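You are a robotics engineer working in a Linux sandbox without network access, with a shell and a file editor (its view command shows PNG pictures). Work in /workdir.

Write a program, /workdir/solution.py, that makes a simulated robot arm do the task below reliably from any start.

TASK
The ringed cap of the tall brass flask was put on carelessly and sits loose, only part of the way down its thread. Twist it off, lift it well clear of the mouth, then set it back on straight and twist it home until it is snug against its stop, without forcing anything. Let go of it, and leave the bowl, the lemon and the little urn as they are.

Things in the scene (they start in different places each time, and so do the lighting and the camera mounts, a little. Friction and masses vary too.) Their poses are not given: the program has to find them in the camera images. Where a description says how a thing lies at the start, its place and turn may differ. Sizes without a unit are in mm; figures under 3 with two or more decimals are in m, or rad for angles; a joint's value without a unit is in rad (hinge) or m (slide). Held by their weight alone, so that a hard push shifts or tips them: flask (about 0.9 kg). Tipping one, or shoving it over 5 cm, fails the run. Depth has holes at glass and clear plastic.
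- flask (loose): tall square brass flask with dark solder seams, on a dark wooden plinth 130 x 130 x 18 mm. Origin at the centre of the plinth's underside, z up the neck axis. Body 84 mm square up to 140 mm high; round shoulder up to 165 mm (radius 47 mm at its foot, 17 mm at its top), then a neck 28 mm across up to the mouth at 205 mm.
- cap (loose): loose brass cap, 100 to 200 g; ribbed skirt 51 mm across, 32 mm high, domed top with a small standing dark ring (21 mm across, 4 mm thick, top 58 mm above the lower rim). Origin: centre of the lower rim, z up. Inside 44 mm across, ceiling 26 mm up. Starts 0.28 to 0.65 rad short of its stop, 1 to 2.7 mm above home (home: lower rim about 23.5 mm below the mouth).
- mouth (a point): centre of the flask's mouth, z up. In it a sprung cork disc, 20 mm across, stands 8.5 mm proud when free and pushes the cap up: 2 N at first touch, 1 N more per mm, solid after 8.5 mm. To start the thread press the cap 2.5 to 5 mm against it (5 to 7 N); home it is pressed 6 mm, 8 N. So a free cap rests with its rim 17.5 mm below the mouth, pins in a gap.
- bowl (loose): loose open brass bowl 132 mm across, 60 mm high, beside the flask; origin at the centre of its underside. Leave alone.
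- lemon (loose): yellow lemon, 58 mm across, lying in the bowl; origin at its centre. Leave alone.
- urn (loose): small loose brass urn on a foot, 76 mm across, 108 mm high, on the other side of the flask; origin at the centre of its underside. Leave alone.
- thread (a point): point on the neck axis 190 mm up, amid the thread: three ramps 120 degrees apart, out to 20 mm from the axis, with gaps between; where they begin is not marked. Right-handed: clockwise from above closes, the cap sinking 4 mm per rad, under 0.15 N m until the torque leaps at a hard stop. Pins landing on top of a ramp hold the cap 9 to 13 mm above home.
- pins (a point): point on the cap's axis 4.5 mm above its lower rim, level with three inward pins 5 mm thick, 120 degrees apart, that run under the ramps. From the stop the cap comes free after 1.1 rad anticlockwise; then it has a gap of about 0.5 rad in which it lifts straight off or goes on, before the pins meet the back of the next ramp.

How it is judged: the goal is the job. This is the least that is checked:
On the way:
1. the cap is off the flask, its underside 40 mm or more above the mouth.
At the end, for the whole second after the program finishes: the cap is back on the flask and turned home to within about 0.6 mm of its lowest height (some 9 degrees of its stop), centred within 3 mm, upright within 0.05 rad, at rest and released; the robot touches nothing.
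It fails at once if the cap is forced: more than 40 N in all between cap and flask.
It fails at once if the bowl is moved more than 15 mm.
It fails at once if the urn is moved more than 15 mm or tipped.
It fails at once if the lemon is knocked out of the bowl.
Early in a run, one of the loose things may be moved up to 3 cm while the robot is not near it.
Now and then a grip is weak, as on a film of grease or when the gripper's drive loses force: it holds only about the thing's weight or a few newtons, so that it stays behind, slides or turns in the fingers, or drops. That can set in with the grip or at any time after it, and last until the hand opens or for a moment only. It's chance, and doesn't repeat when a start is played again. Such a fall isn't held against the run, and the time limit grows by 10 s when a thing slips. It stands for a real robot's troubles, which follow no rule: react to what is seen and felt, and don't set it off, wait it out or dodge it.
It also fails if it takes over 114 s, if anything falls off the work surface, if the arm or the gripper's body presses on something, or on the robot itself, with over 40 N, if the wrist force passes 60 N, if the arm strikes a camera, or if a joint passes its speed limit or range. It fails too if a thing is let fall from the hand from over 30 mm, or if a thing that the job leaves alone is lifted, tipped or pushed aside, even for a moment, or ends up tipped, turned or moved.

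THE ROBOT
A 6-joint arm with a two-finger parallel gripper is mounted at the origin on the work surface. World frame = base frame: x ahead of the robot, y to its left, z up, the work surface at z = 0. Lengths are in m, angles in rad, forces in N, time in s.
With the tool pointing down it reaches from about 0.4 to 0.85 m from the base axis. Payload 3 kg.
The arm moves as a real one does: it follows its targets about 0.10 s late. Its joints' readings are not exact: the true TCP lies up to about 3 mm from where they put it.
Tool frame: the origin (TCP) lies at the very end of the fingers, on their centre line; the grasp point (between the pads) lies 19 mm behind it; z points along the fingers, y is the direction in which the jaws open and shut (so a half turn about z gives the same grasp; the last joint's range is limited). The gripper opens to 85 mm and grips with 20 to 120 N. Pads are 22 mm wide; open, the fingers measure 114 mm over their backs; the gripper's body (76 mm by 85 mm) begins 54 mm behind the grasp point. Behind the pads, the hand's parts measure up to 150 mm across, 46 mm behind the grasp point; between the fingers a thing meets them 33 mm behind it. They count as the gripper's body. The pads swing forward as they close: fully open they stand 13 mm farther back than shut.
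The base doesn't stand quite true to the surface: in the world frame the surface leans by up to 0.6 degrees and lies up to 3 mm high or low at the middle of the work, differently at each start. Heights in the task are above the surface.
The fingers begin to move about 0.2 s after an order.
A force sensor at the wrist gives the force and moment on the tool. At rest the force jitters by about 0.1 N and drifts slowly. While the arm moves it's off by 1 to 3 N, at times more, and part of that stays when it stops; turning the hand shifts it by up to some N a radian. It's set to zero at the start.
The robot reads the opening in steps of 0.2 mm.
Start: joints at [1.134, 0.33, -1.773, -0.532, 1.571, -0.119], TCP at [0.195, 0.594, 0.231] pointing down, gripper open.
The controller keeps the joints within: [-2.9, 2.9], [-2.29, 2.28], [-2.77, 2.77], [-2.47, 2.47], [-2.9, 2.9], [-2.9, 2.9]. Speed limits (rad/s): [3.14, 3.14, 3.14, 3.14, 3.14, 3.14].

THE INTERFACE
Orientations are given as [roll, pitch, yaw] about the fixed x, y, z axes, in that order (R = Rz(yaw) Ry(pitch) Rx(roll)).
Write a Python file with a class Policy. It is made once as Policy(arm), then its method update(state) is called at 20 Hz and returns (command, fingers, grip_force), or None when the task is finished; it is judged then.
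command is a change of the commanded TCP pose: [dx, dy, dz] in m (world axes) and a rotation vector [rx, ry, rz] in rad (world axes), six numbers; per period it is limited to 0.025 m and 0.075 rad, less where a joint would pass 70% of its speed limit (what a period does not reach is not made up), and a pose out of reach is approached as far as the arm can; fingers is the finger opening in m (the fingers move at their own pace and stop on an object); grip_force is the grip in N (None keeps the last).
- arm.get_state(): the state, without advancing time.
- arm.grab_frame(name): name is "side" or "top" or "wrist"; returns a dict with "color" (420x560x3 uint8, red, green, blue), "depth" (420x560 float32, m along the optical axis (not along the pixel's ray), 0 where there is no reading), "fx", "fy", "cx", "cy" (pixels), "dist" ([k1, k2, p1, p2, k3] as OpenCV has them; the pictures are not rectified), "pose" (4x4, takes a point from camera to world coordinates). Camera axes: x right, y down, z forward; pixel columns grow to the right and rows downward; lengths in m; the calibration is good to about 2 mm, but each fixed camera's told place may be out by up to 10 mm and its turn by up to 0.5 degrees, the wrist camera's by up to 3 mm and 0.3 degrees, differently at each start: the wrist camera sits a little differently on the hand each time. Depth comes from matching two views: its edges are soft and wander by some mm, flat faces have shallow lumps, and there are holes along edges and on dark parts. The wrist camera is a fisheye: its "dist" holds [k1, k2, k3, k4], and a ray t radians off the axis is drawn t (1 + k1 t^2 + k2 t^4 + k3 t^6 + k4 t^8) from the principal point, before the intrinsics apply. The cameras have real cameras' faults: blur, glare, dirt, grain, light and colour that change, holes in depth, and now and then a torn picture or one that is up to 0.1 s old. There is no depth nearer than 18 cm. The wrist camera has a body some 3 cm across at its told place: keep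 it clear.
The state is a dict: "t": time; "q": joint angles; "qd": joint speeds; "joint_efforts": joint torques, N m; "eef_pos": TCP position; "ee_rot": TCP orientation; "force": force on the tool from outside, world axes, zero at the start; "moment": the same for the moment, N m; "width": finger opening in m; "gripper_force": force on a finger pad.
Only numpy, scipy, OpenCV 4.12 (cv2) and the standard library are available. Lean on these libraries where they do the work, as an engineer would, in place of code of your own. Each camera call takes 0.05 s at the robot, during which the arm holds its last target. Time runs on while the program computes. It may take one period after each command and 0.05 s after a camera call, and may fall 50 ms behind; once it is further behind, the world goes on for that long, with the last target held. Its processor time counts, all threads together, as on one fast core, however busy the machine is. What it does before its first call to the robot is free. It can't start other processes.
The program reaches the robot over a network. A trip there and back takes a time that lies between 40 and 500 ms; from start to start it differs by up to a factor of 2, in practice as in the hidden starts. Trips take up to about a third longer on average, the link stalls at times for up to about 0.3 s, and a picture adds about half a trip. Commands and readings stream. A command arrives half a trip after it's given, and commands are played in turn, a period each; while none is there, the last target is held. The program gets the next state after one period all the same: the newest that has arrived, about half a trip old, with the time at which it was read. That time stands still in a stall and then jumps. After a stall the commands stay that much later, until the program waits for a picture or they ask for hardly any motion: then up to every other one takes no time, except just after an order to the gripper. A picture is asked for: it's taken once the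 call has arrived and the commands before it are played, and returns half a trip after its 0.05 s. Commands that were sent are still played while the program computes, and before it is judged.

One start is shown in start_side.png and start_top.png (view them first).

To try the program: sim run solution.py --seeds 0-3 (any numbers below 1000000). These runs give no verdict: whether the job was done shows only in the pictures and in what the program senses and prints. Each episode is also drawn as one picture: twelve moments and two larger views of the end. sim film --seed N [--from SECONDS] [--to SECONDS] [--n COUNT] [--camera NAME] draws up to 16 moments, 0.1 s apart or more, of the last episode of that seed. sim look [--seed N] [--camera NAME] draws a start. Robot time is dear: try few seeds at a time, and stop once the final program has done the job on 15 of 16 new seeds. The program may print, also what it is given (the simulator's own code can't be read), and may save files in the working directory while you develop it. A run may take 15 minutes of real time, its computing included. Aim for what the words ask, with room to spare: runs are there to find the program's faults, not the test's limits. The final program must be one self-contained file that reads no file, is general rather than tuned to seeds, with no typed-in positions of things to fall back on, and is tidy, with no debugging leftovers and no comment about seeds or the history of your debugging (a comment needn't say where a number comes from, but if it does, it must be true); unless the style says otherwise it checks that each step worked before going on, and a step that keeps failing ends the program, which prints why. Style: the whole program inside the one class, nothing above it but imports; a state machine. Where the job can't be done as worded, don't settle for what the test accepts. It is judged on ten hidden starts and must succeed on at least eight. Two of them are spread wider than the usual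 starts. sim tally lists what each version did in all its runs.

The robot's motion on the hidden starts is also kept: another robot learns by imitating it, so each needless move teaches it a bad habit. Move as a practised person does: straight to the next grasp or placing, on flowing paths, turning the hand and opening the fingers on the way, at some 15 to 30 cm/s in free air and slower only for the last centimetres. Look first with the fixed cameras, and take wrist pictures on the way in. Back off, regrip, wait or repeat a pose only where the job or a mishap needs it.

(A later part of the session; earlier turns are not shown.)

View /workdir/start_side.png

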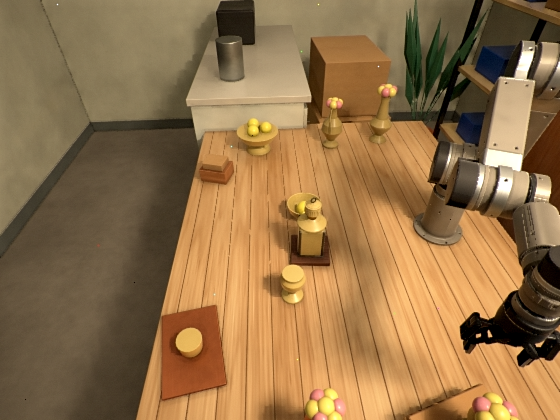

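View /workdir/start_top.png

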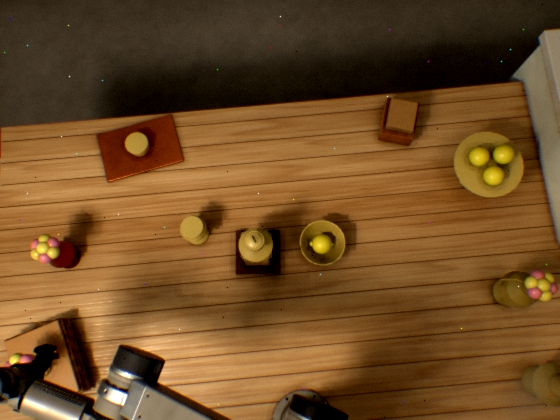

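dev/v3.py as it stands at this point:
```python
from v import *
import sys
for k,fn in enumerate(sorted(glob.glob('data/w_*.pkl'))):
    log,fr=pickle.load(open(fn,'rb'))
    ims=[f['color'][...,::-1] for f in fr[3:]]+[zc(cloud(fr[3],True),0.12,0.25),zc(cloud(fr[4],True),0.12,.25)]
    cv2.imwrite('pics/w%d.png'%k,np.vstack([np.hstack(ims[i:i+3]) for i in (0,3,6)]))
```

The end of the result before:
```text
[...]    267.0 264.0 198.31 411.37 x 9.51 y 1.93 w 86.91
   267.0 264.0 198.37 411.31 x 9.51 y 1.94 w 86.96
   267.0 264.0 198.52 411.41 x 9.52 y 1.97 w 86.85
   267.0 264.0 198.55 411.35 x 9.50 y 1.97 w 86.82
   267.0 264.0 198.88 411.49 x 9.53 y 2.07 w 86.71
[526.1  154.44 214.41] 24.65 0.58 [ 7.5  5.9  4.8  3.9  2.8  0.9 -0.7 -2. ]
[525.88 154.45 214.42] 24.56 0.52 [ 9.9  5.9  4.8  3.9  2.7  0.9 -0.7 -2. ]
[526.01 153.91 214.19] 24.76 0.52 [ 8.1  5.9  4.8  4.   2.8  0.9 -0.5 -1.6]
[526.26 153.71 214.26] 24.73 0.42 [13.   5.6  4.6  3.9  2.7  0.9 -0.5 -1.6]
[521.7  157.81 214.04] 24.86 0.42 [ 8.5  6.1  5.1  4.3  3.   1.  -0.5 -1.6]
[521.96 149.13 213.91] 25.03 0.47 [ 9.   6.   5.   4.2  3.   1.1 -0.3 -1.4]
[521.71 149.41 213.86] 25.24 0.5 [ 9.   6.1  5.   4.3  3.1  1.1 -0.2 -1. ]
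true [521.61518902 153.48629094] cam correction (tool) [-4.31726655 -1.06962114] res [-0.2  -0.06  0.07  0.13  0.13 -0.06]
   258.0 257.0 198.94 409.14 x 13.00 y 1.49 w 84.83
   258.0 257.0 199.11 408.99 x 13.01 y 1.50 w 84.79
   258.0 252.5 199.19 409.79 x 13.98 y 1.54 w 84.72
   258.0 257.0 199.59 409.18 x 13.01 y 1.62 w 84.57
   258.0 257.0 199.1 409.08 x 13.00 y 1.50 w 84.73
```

```bash
cd /workdir; cat > dev/exp1.py <<'E'
import numpy as np, pickle, time, cv2
from scipy.spatial.transform import Rotation as R
from scipy.optimize import least_squares
from scipy import ndimage as ndi
E
sed -n '/^def cloud/,/return P/p' dev/v.py >> dev/exp1.py
sed -n '/^def Kof/,/return T$/p' dev/v5.py >> dev/exp1.py
cat >> dev/exp1.py <<'E'
def calib(f):
    v=f['depth']>0
    topL=240+np.nonzero(v[240:300,150:185].mean(1)>.15)[0].max()+1; topR=240+np.nonzero(v[240:300,385:420].mean(1)>.15)[0].max()+1
    g=cv2.GaussianBlur(f['color'].astype(np.float32).mean(2),(0,0),.7); gx=np.gradient(g,axis=1)
    rr=slice(int(topL)+8,int(topL)+30); a=gx[rr,180:215].mean(0); rr=slice(int(topR)+8,int(topR)+30); b=-gx[rr,390:425].mean(0)
    cen=lambda a:(np.arange(len(a))*np.maximum(a-a.max()*.4,0)).sum()/np.maximum(a-a.max()*.4,0).sum()
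    uL,uR=180+cen(a),390+cen(b)
    Tc=np.linalg.inv(Tof(f['st']))@f['pose']
    d=rays(f,[[uL,topL+19],[uR,topR+19],[uL-2,topL-.5],[uR+2,topR-.5]])@Tc[:3,:3].T; o=Tc[:3,3]
    E=o+d*((-0.013-o[2])/d[:,2:]); s=(E[1,1]-E[0,1])/.0851
    app=np.array([E[2:,0].mean(),E[:2,1].mean(),-.013])
    return np.array([.0088,.0005,-.013])-o-(app-o)/s
class Policy:
    def __init__(s, arm):
        s.arm=arm; s.g=s.run(); s.w=0.085; s.log=[]; s.fr=[]; s.ph='';s.p=np.zeros(3);s.y=0
    def update(s, st):
        s.st=st; s.log.append(dict(st,ph=s.ph,p=s.p.copy(),y=s.y))
        try: return next(s.g)
        except StopIteration:
            pickle.dump((s.log,s.fr),open('/workdir/data/e_%d.pkl'%int(time.time()*1000),'wb')); return None
    def go(s,p,yaw,T,lin=False,stop=None):
        p0,y0=s.p.copy(),s.y; n=int(T*20)
        for i in range(1,n+1):
            if stop and stop(): return
            a=i/n; a=a if lin else a*a*(3-2*a); q=p0+(p-p0)*a; y=y0+(yaw-y0)*a
            c=np.r_[q-s.p,0,0,y-s.y]; s.p,s.y=q,y
            yield c,s.w,40
    def wait(s,n):
        for i in range(n): yield np.zeros(6),s.w,40
    def snap(s,n=6):
        yield from s.wait(n)
        f=s.arm.grab_frame('wrist'); f['st']=s.arm.get_state(); f['cmd']=(s.p.copy(),s.y); f['ph']=s.ph; s.fr.append(f); return f
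    def run(s):
        s.p=s.st['eef_pos'].copy(); s.y=s.st['ee_rot'][2]
        f=s.arm.grab_frame('top'); s.fr.append(f); P=cloud(f).reshape(-1,3); s.fr.append(s.arm.grab_frame('side'))
        P=P[(P[:,2]>0.195)&(P[:,2]<0.26)&(P[:,0]>0.35)&(abs(P[:,1])<0.4)]
        c=np.median(P,0)[:2]; az=np.arctan2(c[1],c[0]); Z=np.array([0,0,.001])
        yield from s.go(np.r_[c,0.30],az,3); f=yield from s.snap()
        c=capfit(f)[0]; e=calib(f); c=c+Tof(f['st'])[:3,:3]@e; print(c,e)
        c=c-(f['st']['eef_pos']-s.p); g=c-25*Z; s.ph='down'
        yield from s.go(g+55*Z,az,.5);yield from s.go(g,az,.8); yield from s.snap()
        s.ph='close'; s.w=0.0; yield from s.snap(35)
        s.ph='open'; yield from s.go(g+1.0*Z,az+.885,2); yield from s.snap(10)
        s.ph='lift'; f0=s.st['force'][2]; yield from s.go(g+12*Z,s.y,2,True,lambda:s.st['force'][2]<-7)
        if s.st['force'][2]<-7: print('blocked'); yield from s.wait(20); return
        yield from s.go(g+75*Z,s.y,1); yield from s.snap(15)
        s.ph='lower';yield from s.go(g+28*Z,s.y,1); f0=s.st['force'][2]; yield from s.go(g,s.y,3,True,lambda:s.st['force'][2]>f0+12); yield from s.snap(10)
        s.ph='shut'; yield from s.go(g-.5*Z,az-.1,2)
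        s.ph='snug'; yield from s.go(g-3.3*Z,az-.8,7,True,lambda:s.st['moment'][2]>0.3); yield from s.snap(25)
        s.ph='rel'; s.w=.085; yield from s.snap(25)
        yield from s.go(g+100*Z,s.y,1); yield from s.snap()
E
cat > dev/plot.py <<'E'
import numpy as np,cv2,pickle,glob,sys
def plot(log,t0=0,W=1500,t1=None):
    log=[l for l in log if l['t']>=t0 and (t1 is None or l['t']<t1)]
    t=np.array([l['t'] for l in log]); g=lambda k:np.array([l[k] for l in log])
    panels=[('F',g('force')),('M',g('moment')),('z mm',np.c_[g('eef_pos')[:,2],g('p')[:,2]]*1e3),('yaw',np.c_[g('ee_rot')[:,2],g('y')]),('width mm/grip',np.c_[g('width')*1e3,g('gripper_force')]),('xy err',(g('eef_pos')-g('p'))[:,:2]*1e3)]
    out=[];X=((t-t[0])/(t[-1]-t[0])*(W-60)+55).astype(int)
    for name,Y in panels:
        H=240 if name in 'FM' else 120
        im=np.full((H,W,3),255,np.uint8);lo,hi=Y.min(),Y.max()+1e-6; sc=lambda y:(H-8-(y-lo)/(hi-lo)*(H-16)).astype(int)
        for v in np.linspace(lo,hi,5): cv2.line(im,(55,int(sc(v))),(W,int(sc(v))),(225,)*3); cv2.putText(im,'%.2f'%v,(0,int(sc(v))+4),0,.4,(0,0,0))
        if lo<0<hi: cv2.line(im,(55,int(sc(np.float64(0)))),(W,int(sc(np.float64(0)))),(120,)*3)
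        for i in range(1,len(log)):
            if log[i]['ph']!=log[i-1]['ph']: cv2.line(im,(X[i],0),(X[i],H),(180,)*3); name=='F' and cv2.putText(im,'%s %.1f'%(log[i]['ph'],t[i]),(X[i]+2,12+12*(i%3)),0,.4,(0,0,0))
        for j in range(Y.shape[1]): cv2.polylines(im,[np.c_[X,sc(Y[:,j])].astype(np.int32)],False,[(0,0,220),(0,150,0),(220,0,0)][j])
        cv2.putText(im,name,(60,20),0,.5,(0,0,0)); out.append(im)
    return np.vstack(out)
if __name__=='__main__':
    for k,fn in enumerate(sorted(glob.glob('data/%s_*.pkl'%sys.argv[1]))[-int(sys.argv[2]):]):
        log,fr=pickle.load(open(fn,'rb')); cv2.imwrite('pics/p%d.png'%k,plot(log,4.5))
        ims=[f['color'][120:,130:470,::-1] for f in fr if 'ph' in f][:15]; ims+=[ims[0]*0]*(-len(ims)%5)
        cv2.imwrite('pics/w%d.png'%k,np.vstack([np.hstack(ims[i:i+5]) for i in range(0,len(ims),5)]))
E
sim run dev/exp1.py --seeds 8-10; python3 dev/plot.py e 3
```

View /workdir/pics/p0.png

View /workdir/pics/p1.png

View /workdir/pics/p2.png

View /workdir/pics/w0.png

```text
seed 8: ran (36.18 s, 0.31 s of it while the program computed)
  peaks (forces smoothed over 0.04 s; joint_speed as a share of its limit): {'wrist_N': 9.77, 'joint_speed': 0.23}
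  printed:
    [0.43719423 0.0692176  0.2153689 ] [-0.00082542  0.00081513  0.00111776]
seed 9: ran (36.1 s, 0.32 s of it while the program computed)
  peaks (forces smoothed over 0.04 s; joint_speed as a share of its limit): {'wrist_N': 9.07, 'joint_speed': 0.23}
  printed:
    [0.60072205 0.06297204 0.21508232] [-0.00163687 -0.00153643  0.00112249]
seed 10: ran (37.39 s, 0.76 s of it while the program computed)
  peaks (forces smoothed over 0.04 s; joint_speed as a share of its limit): {'wrist_N': 7.85, 'joint_speed': 0.27}
  printed:
    [ 0.68243196 -0.10247531  0.21466739] [-4.76926652e-05  1.58968803e-03 -7.74633570e-04]
seed 8 drawn, picture: /workdir/pics/film_11_8.png
seed 9 drawn, picture: /workdir/pics/film_11_9.png
seed 10 drawn, picture: /workdir/pics/film_11_10.png
3 run
```

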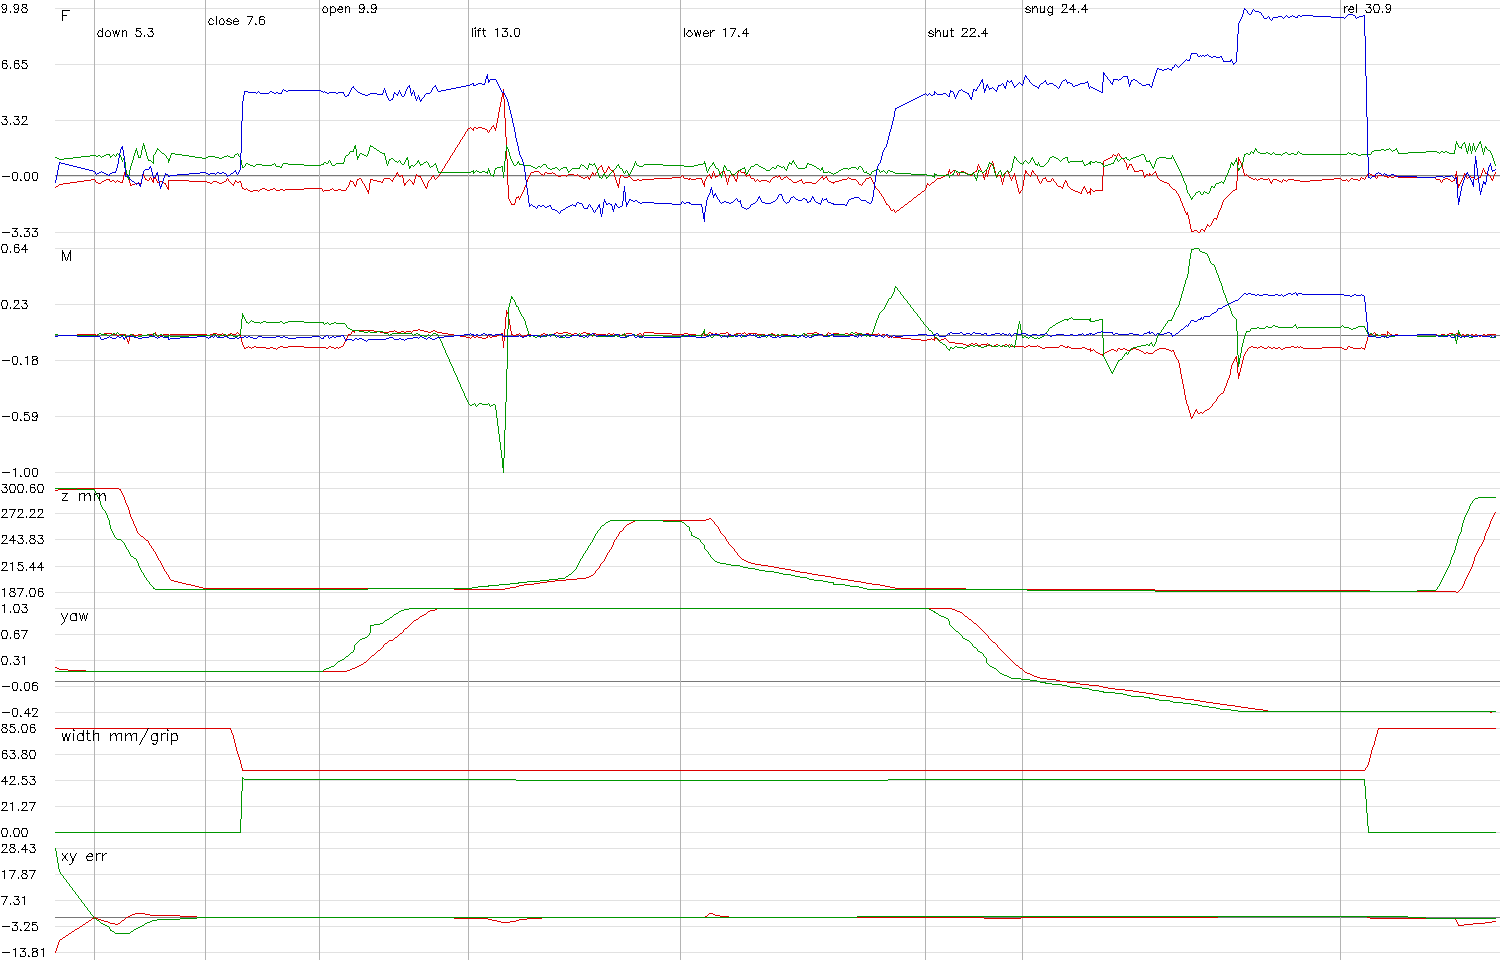

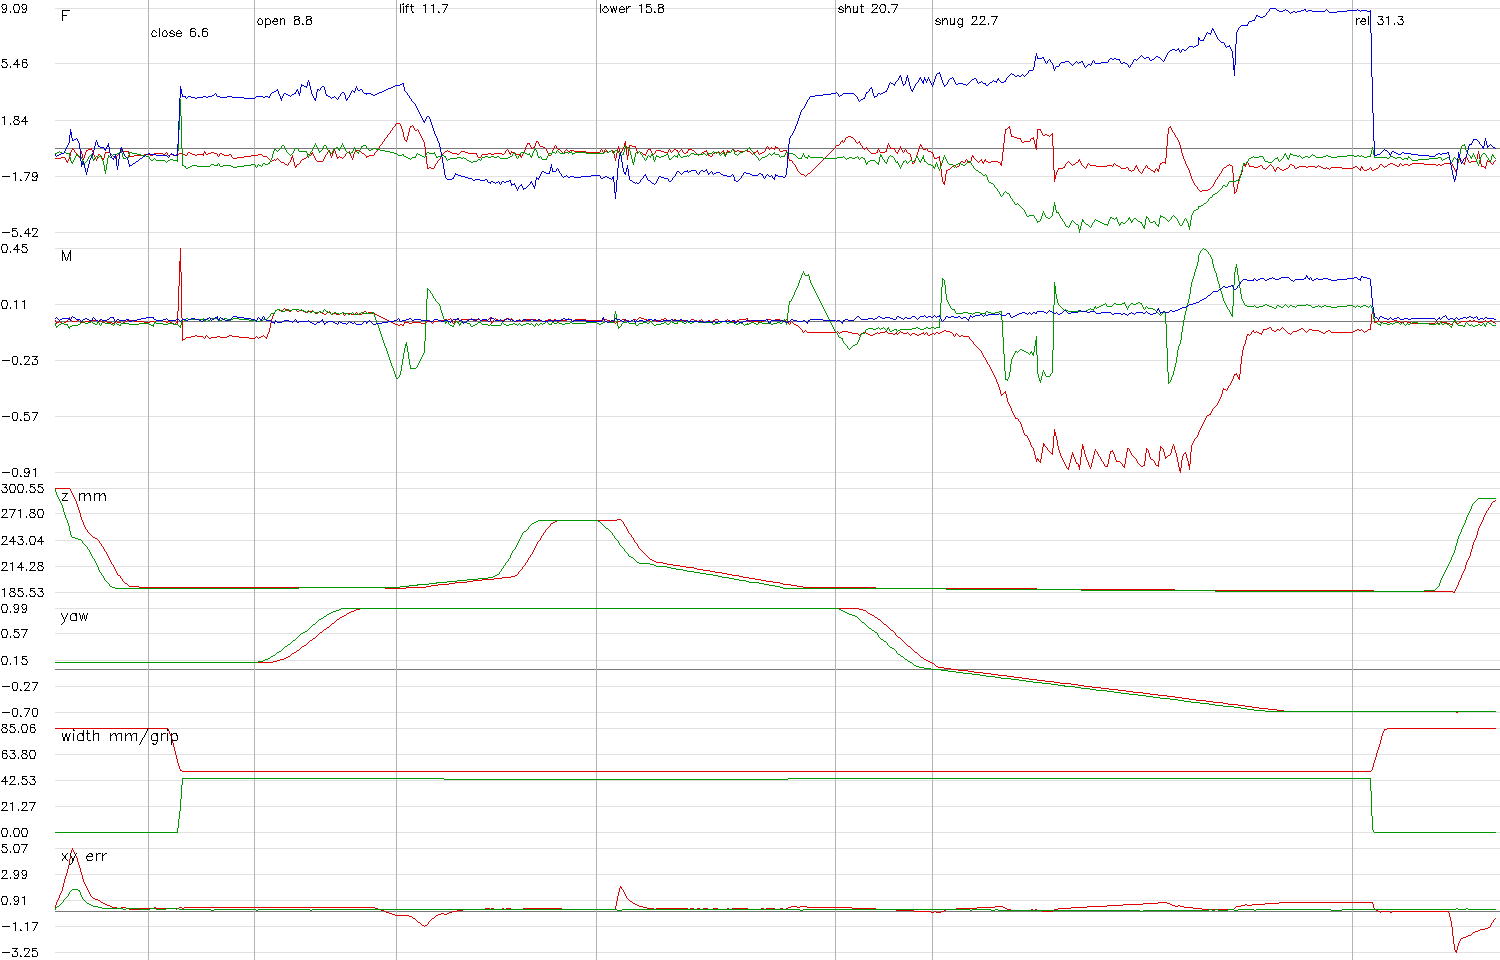

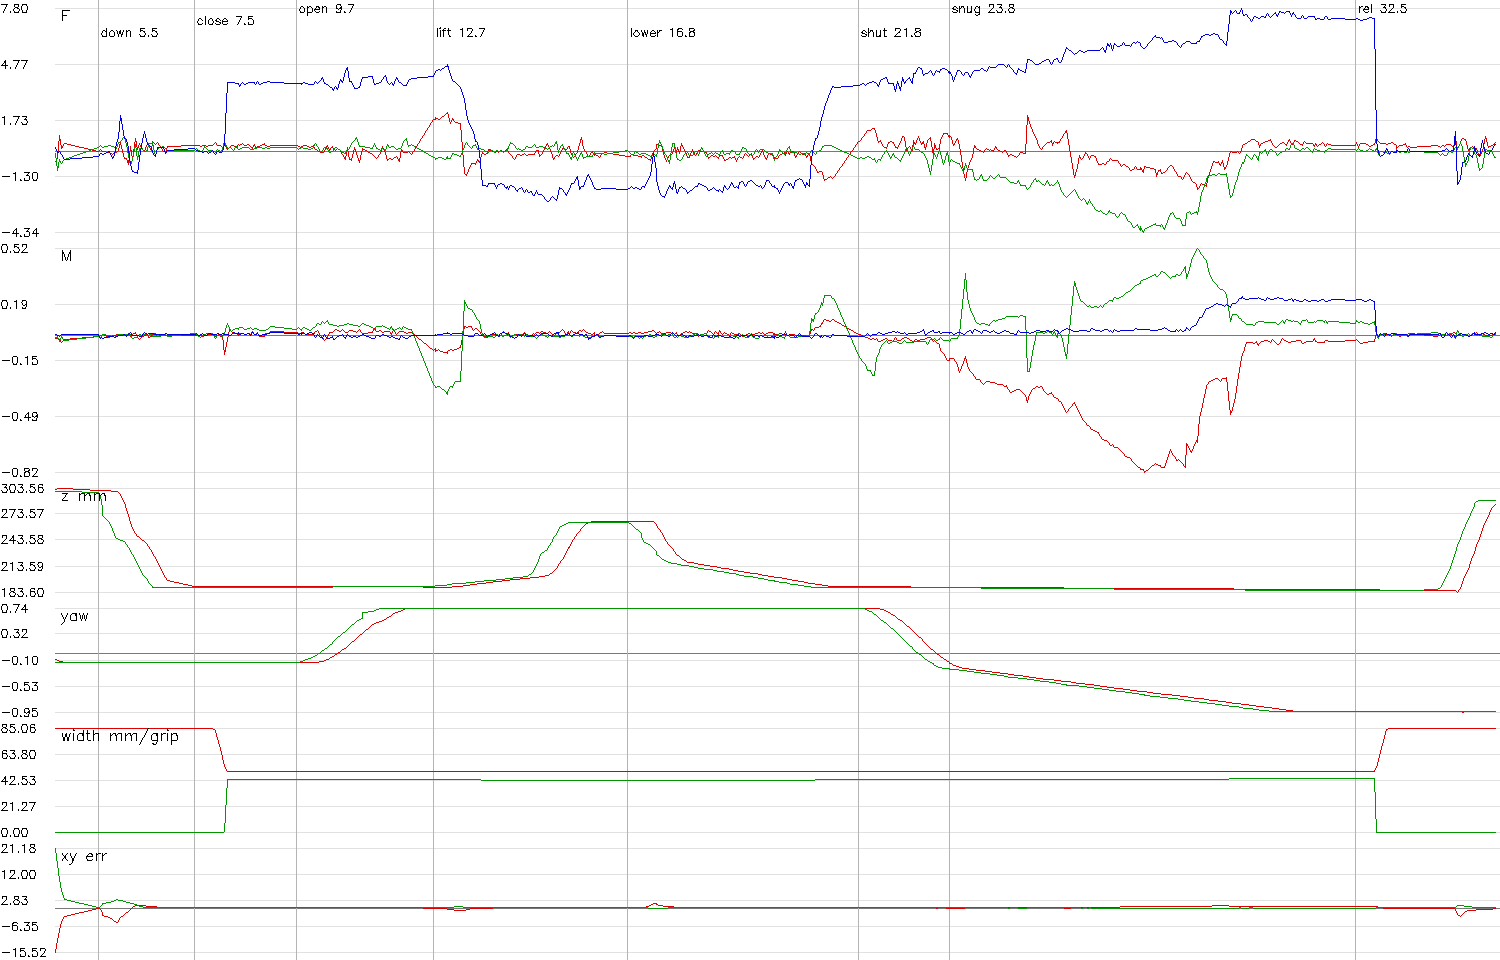

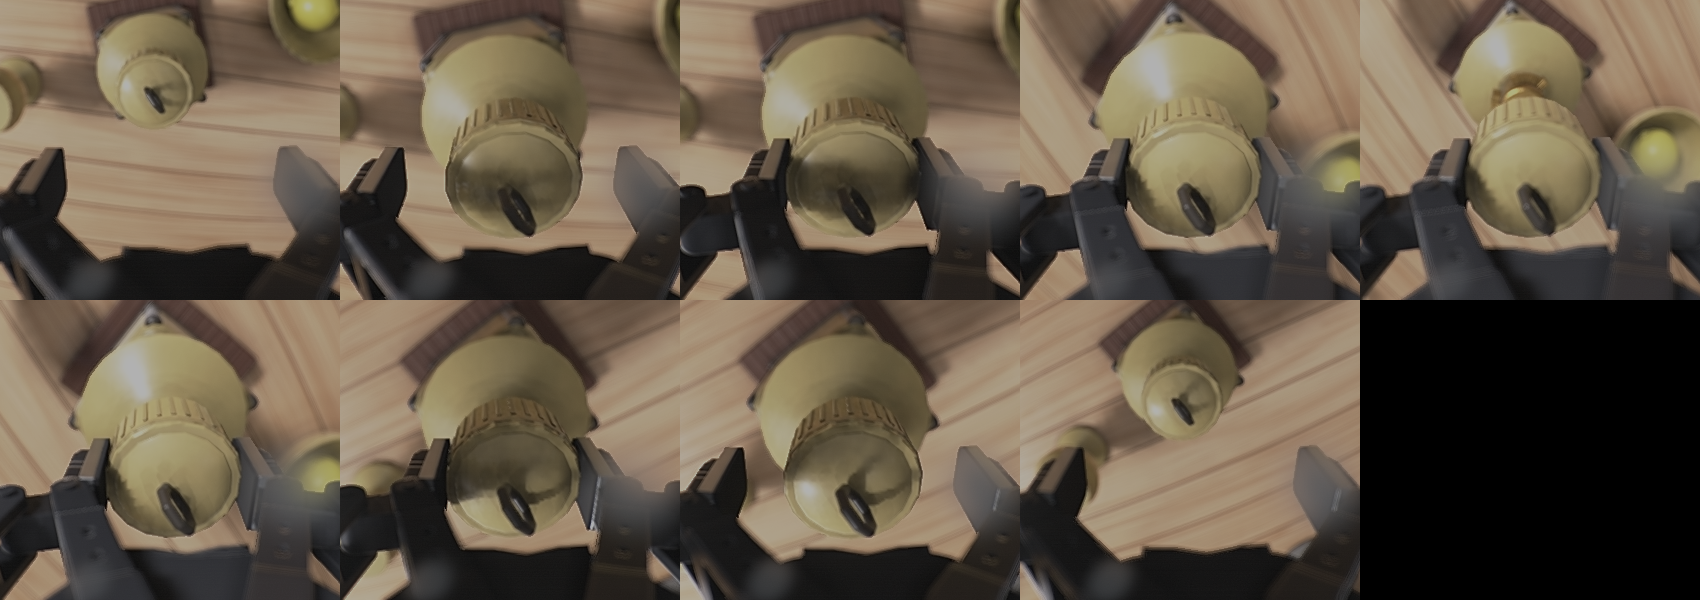

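```bash
cd /workdir; cat > dev/v6.py <<'E'
from exp1 import *
import glob
np.set_printoptions(suppress=True,linewidth=160,precision=2)
def shoulder(f,c):
    P=cloud(f,True).reshape(-1,3); P=P[~np.isnan(P[:,0])]; r=np.linalg.norm(P[:,:2]-c[:2],axis=1)
    Q=P[(r<.043)&(r>.02)&(P[:,2]<c[2]-.045)&(P[:,2]>c[2]-.078)]
    def res(p):
        r=np.linalg.norm(Q[:,:2]-p[:2],axis=1)-.035; return Q[:,2]-(p[2]+p[3]*r+p[4]*r*r)
    s=least_squares(res,np.r_[c[:2],.15,-.8,0],loss='soft_l1',f_scale=.0005,x_scale=[1e-3,1e-3,1e-3,.1,10]); return s.x,np.std(s.fun),len(Q)
rows=[]
for fn in sorted(glob.glob('data/w_*.pkl')):
    log,fr=pickle.load(open(fn,'rb'))
    for f in fr[3:8]:
        c=capfit(f)[0]; x,sd,n=shoulder(f,c); print((x[:3]-c)*1e3,x[3:],sd*1e3,n)
    print()
for fn in sorted(glob.glob('data/e_*.pkl')):
    log,fr=pickle.load(open(fn,'rb')); e=calib(fr[2]); row=[]
    for f in (fr[2],fr[-1]):
        c=capfit(f)[0]; x,sd,n=shoulder(f,c); print((c+Tof(f['st'])[:3,:3]@e)*1e3,(x[:3]-c)*1e3,x[3:],sd*1e3,n,calib(f)*1e3)
    for f in [fr[i] for i in (3,4,5,6,8)]:
        Tc=np.linalg.inv(Tof(f['st']))@f['pose']; Tc[:3,3]+=e; Ti=np.linalg.inv(Tc)
        im=cv2.resize(f['color'][...,::-1],None,fx=2,fy=2)
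        a=np.linspace(0,2*np.pi,50)
        for r,z in((.0255,-.024),(.0255,.008),(.0005,-.0395)):
            X=np.c_[r*np.cos(a),r*np.sin(a),a*0+z]@Ti[:3,:3].T+Ti[:3,3]
            u=cv2.fisheye.projectPoints(X[None],np.zeros(3),np.zeros(3),Kof(f),f['dist'])[0][0]
            for p in u: cv2.circle(im,tuple(np.round(p*2+.5).astype(int)),1,(0,0,255),-1)
        row.append(im[360:740,420:800])
    rows.append(np.hstack(row))
cv2.imwrite('pics/a.png',np.vstack(rows))
E
python3 dev/v6.py
```

View /workdir/pics/a.png

```text
[ -1.02   0.53 -64.76] [-0.65 -1.78] 2.010709622664558 2462
[ -0.96   0.77 -64.59] [-0.66 -4.84] 1.718115707779147 3138
[ -0.38   0.58 -64.83] [-0.66 -6.83] 1.7004186249447386 3848
[  1.72   0.22 -64.96] [-0.64 -3.89] 1.57950337829856 3806
[ -0.51   3.15 -64.57] [-0.67 -7.04] 1.6182114797783296 4213

[ -1.36  -0.44 -64.03] [-0.66 -1.46] 1.8106349571437466 2362
[ -1.67  -0.19 -63.84] [-0.65 -4.11] 1.6314865374006569 2997
[ -1.97  -0.13 -63.68] [-0.65 -5.28] 1.5141496307723405 3694
[  0.11  -1.08 -63.62] [-0.64 -5.6 ] 1.389047755270418 3715
[ -1.04   2.42 -63.58] [-0.65 -4.46] 1.5193194113452444 4014

[ -2.12   0.79 -63.88] [-0.65 -7.34] 1.7235033977337457 2541
[ -1.91   0.67 -64.15] [-0.65 -5.09] 1.7074128187165178 3242
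[ -1.86   0.69 -64.15] [-0.64 -6.33] 1.6172683955920448 4028
[ -0.29  -0.1  -64.47] [-0.64 -6.36] 1.566992485916813 3840
[ -0.47   2.91 -63.85] [-0.65 -1.65] 1.3507662732704806 4244

[ -1.21   0.3  -63.63] [-0.68 -2.74] 1.9168858905372888 2306
[ -1.36   0.5  -63.37] [-0.66 -9.97] 1.8258817379184034 2891
[ -1.04   0.68 -63.92] [-0.64 -5.09] 1.5263757642405147 3591
[  1.29   0.77 -63.47] [-0.65 -4.32] 1.3482346636821108 3618
[ -1.07   3.33 -63.24] [-0.67 -3.23] 1.5046575707649028 4022

[437.19  69.22 215.37] [ -2.27  -0.73 -64.13] [-0.66 -2.55] 1.6427158836698363 3171 [-0.83  0.82  1.12]
[437.35  70.28 213.48] [ -2.57   0.41 -62.21] [-0.64 -4.59] 1.2715271480889856 3544 [-0.72  0.53 -0.2 ]
[600.72  62.97 215.08] [ -1.56  -0.77 -64.68] [-0.66 -5.35] 1.321970759741761 3261 [-1.64 -1.54  1.12]
[601.07  64.51 212.74] [ -1.65  -0.26 -62.45] [-0.65 -1.66] 1.3349445974990448 3455 [-1.73 -1.6   1.02]
[ 682.43 -102.48  214.67] [ -1.57   0.81 -64.86] [-0.65 -6.52] 1.5946106303010068 3031 [-0.05  1.59 -0.77]
[ 683.2  -101.47  212.5 ] [ -1.66   1.91 -62.59] [-0.65 -3.06] 1.4902907898604876 3432 [-0.09  1.55 -1.31]
```

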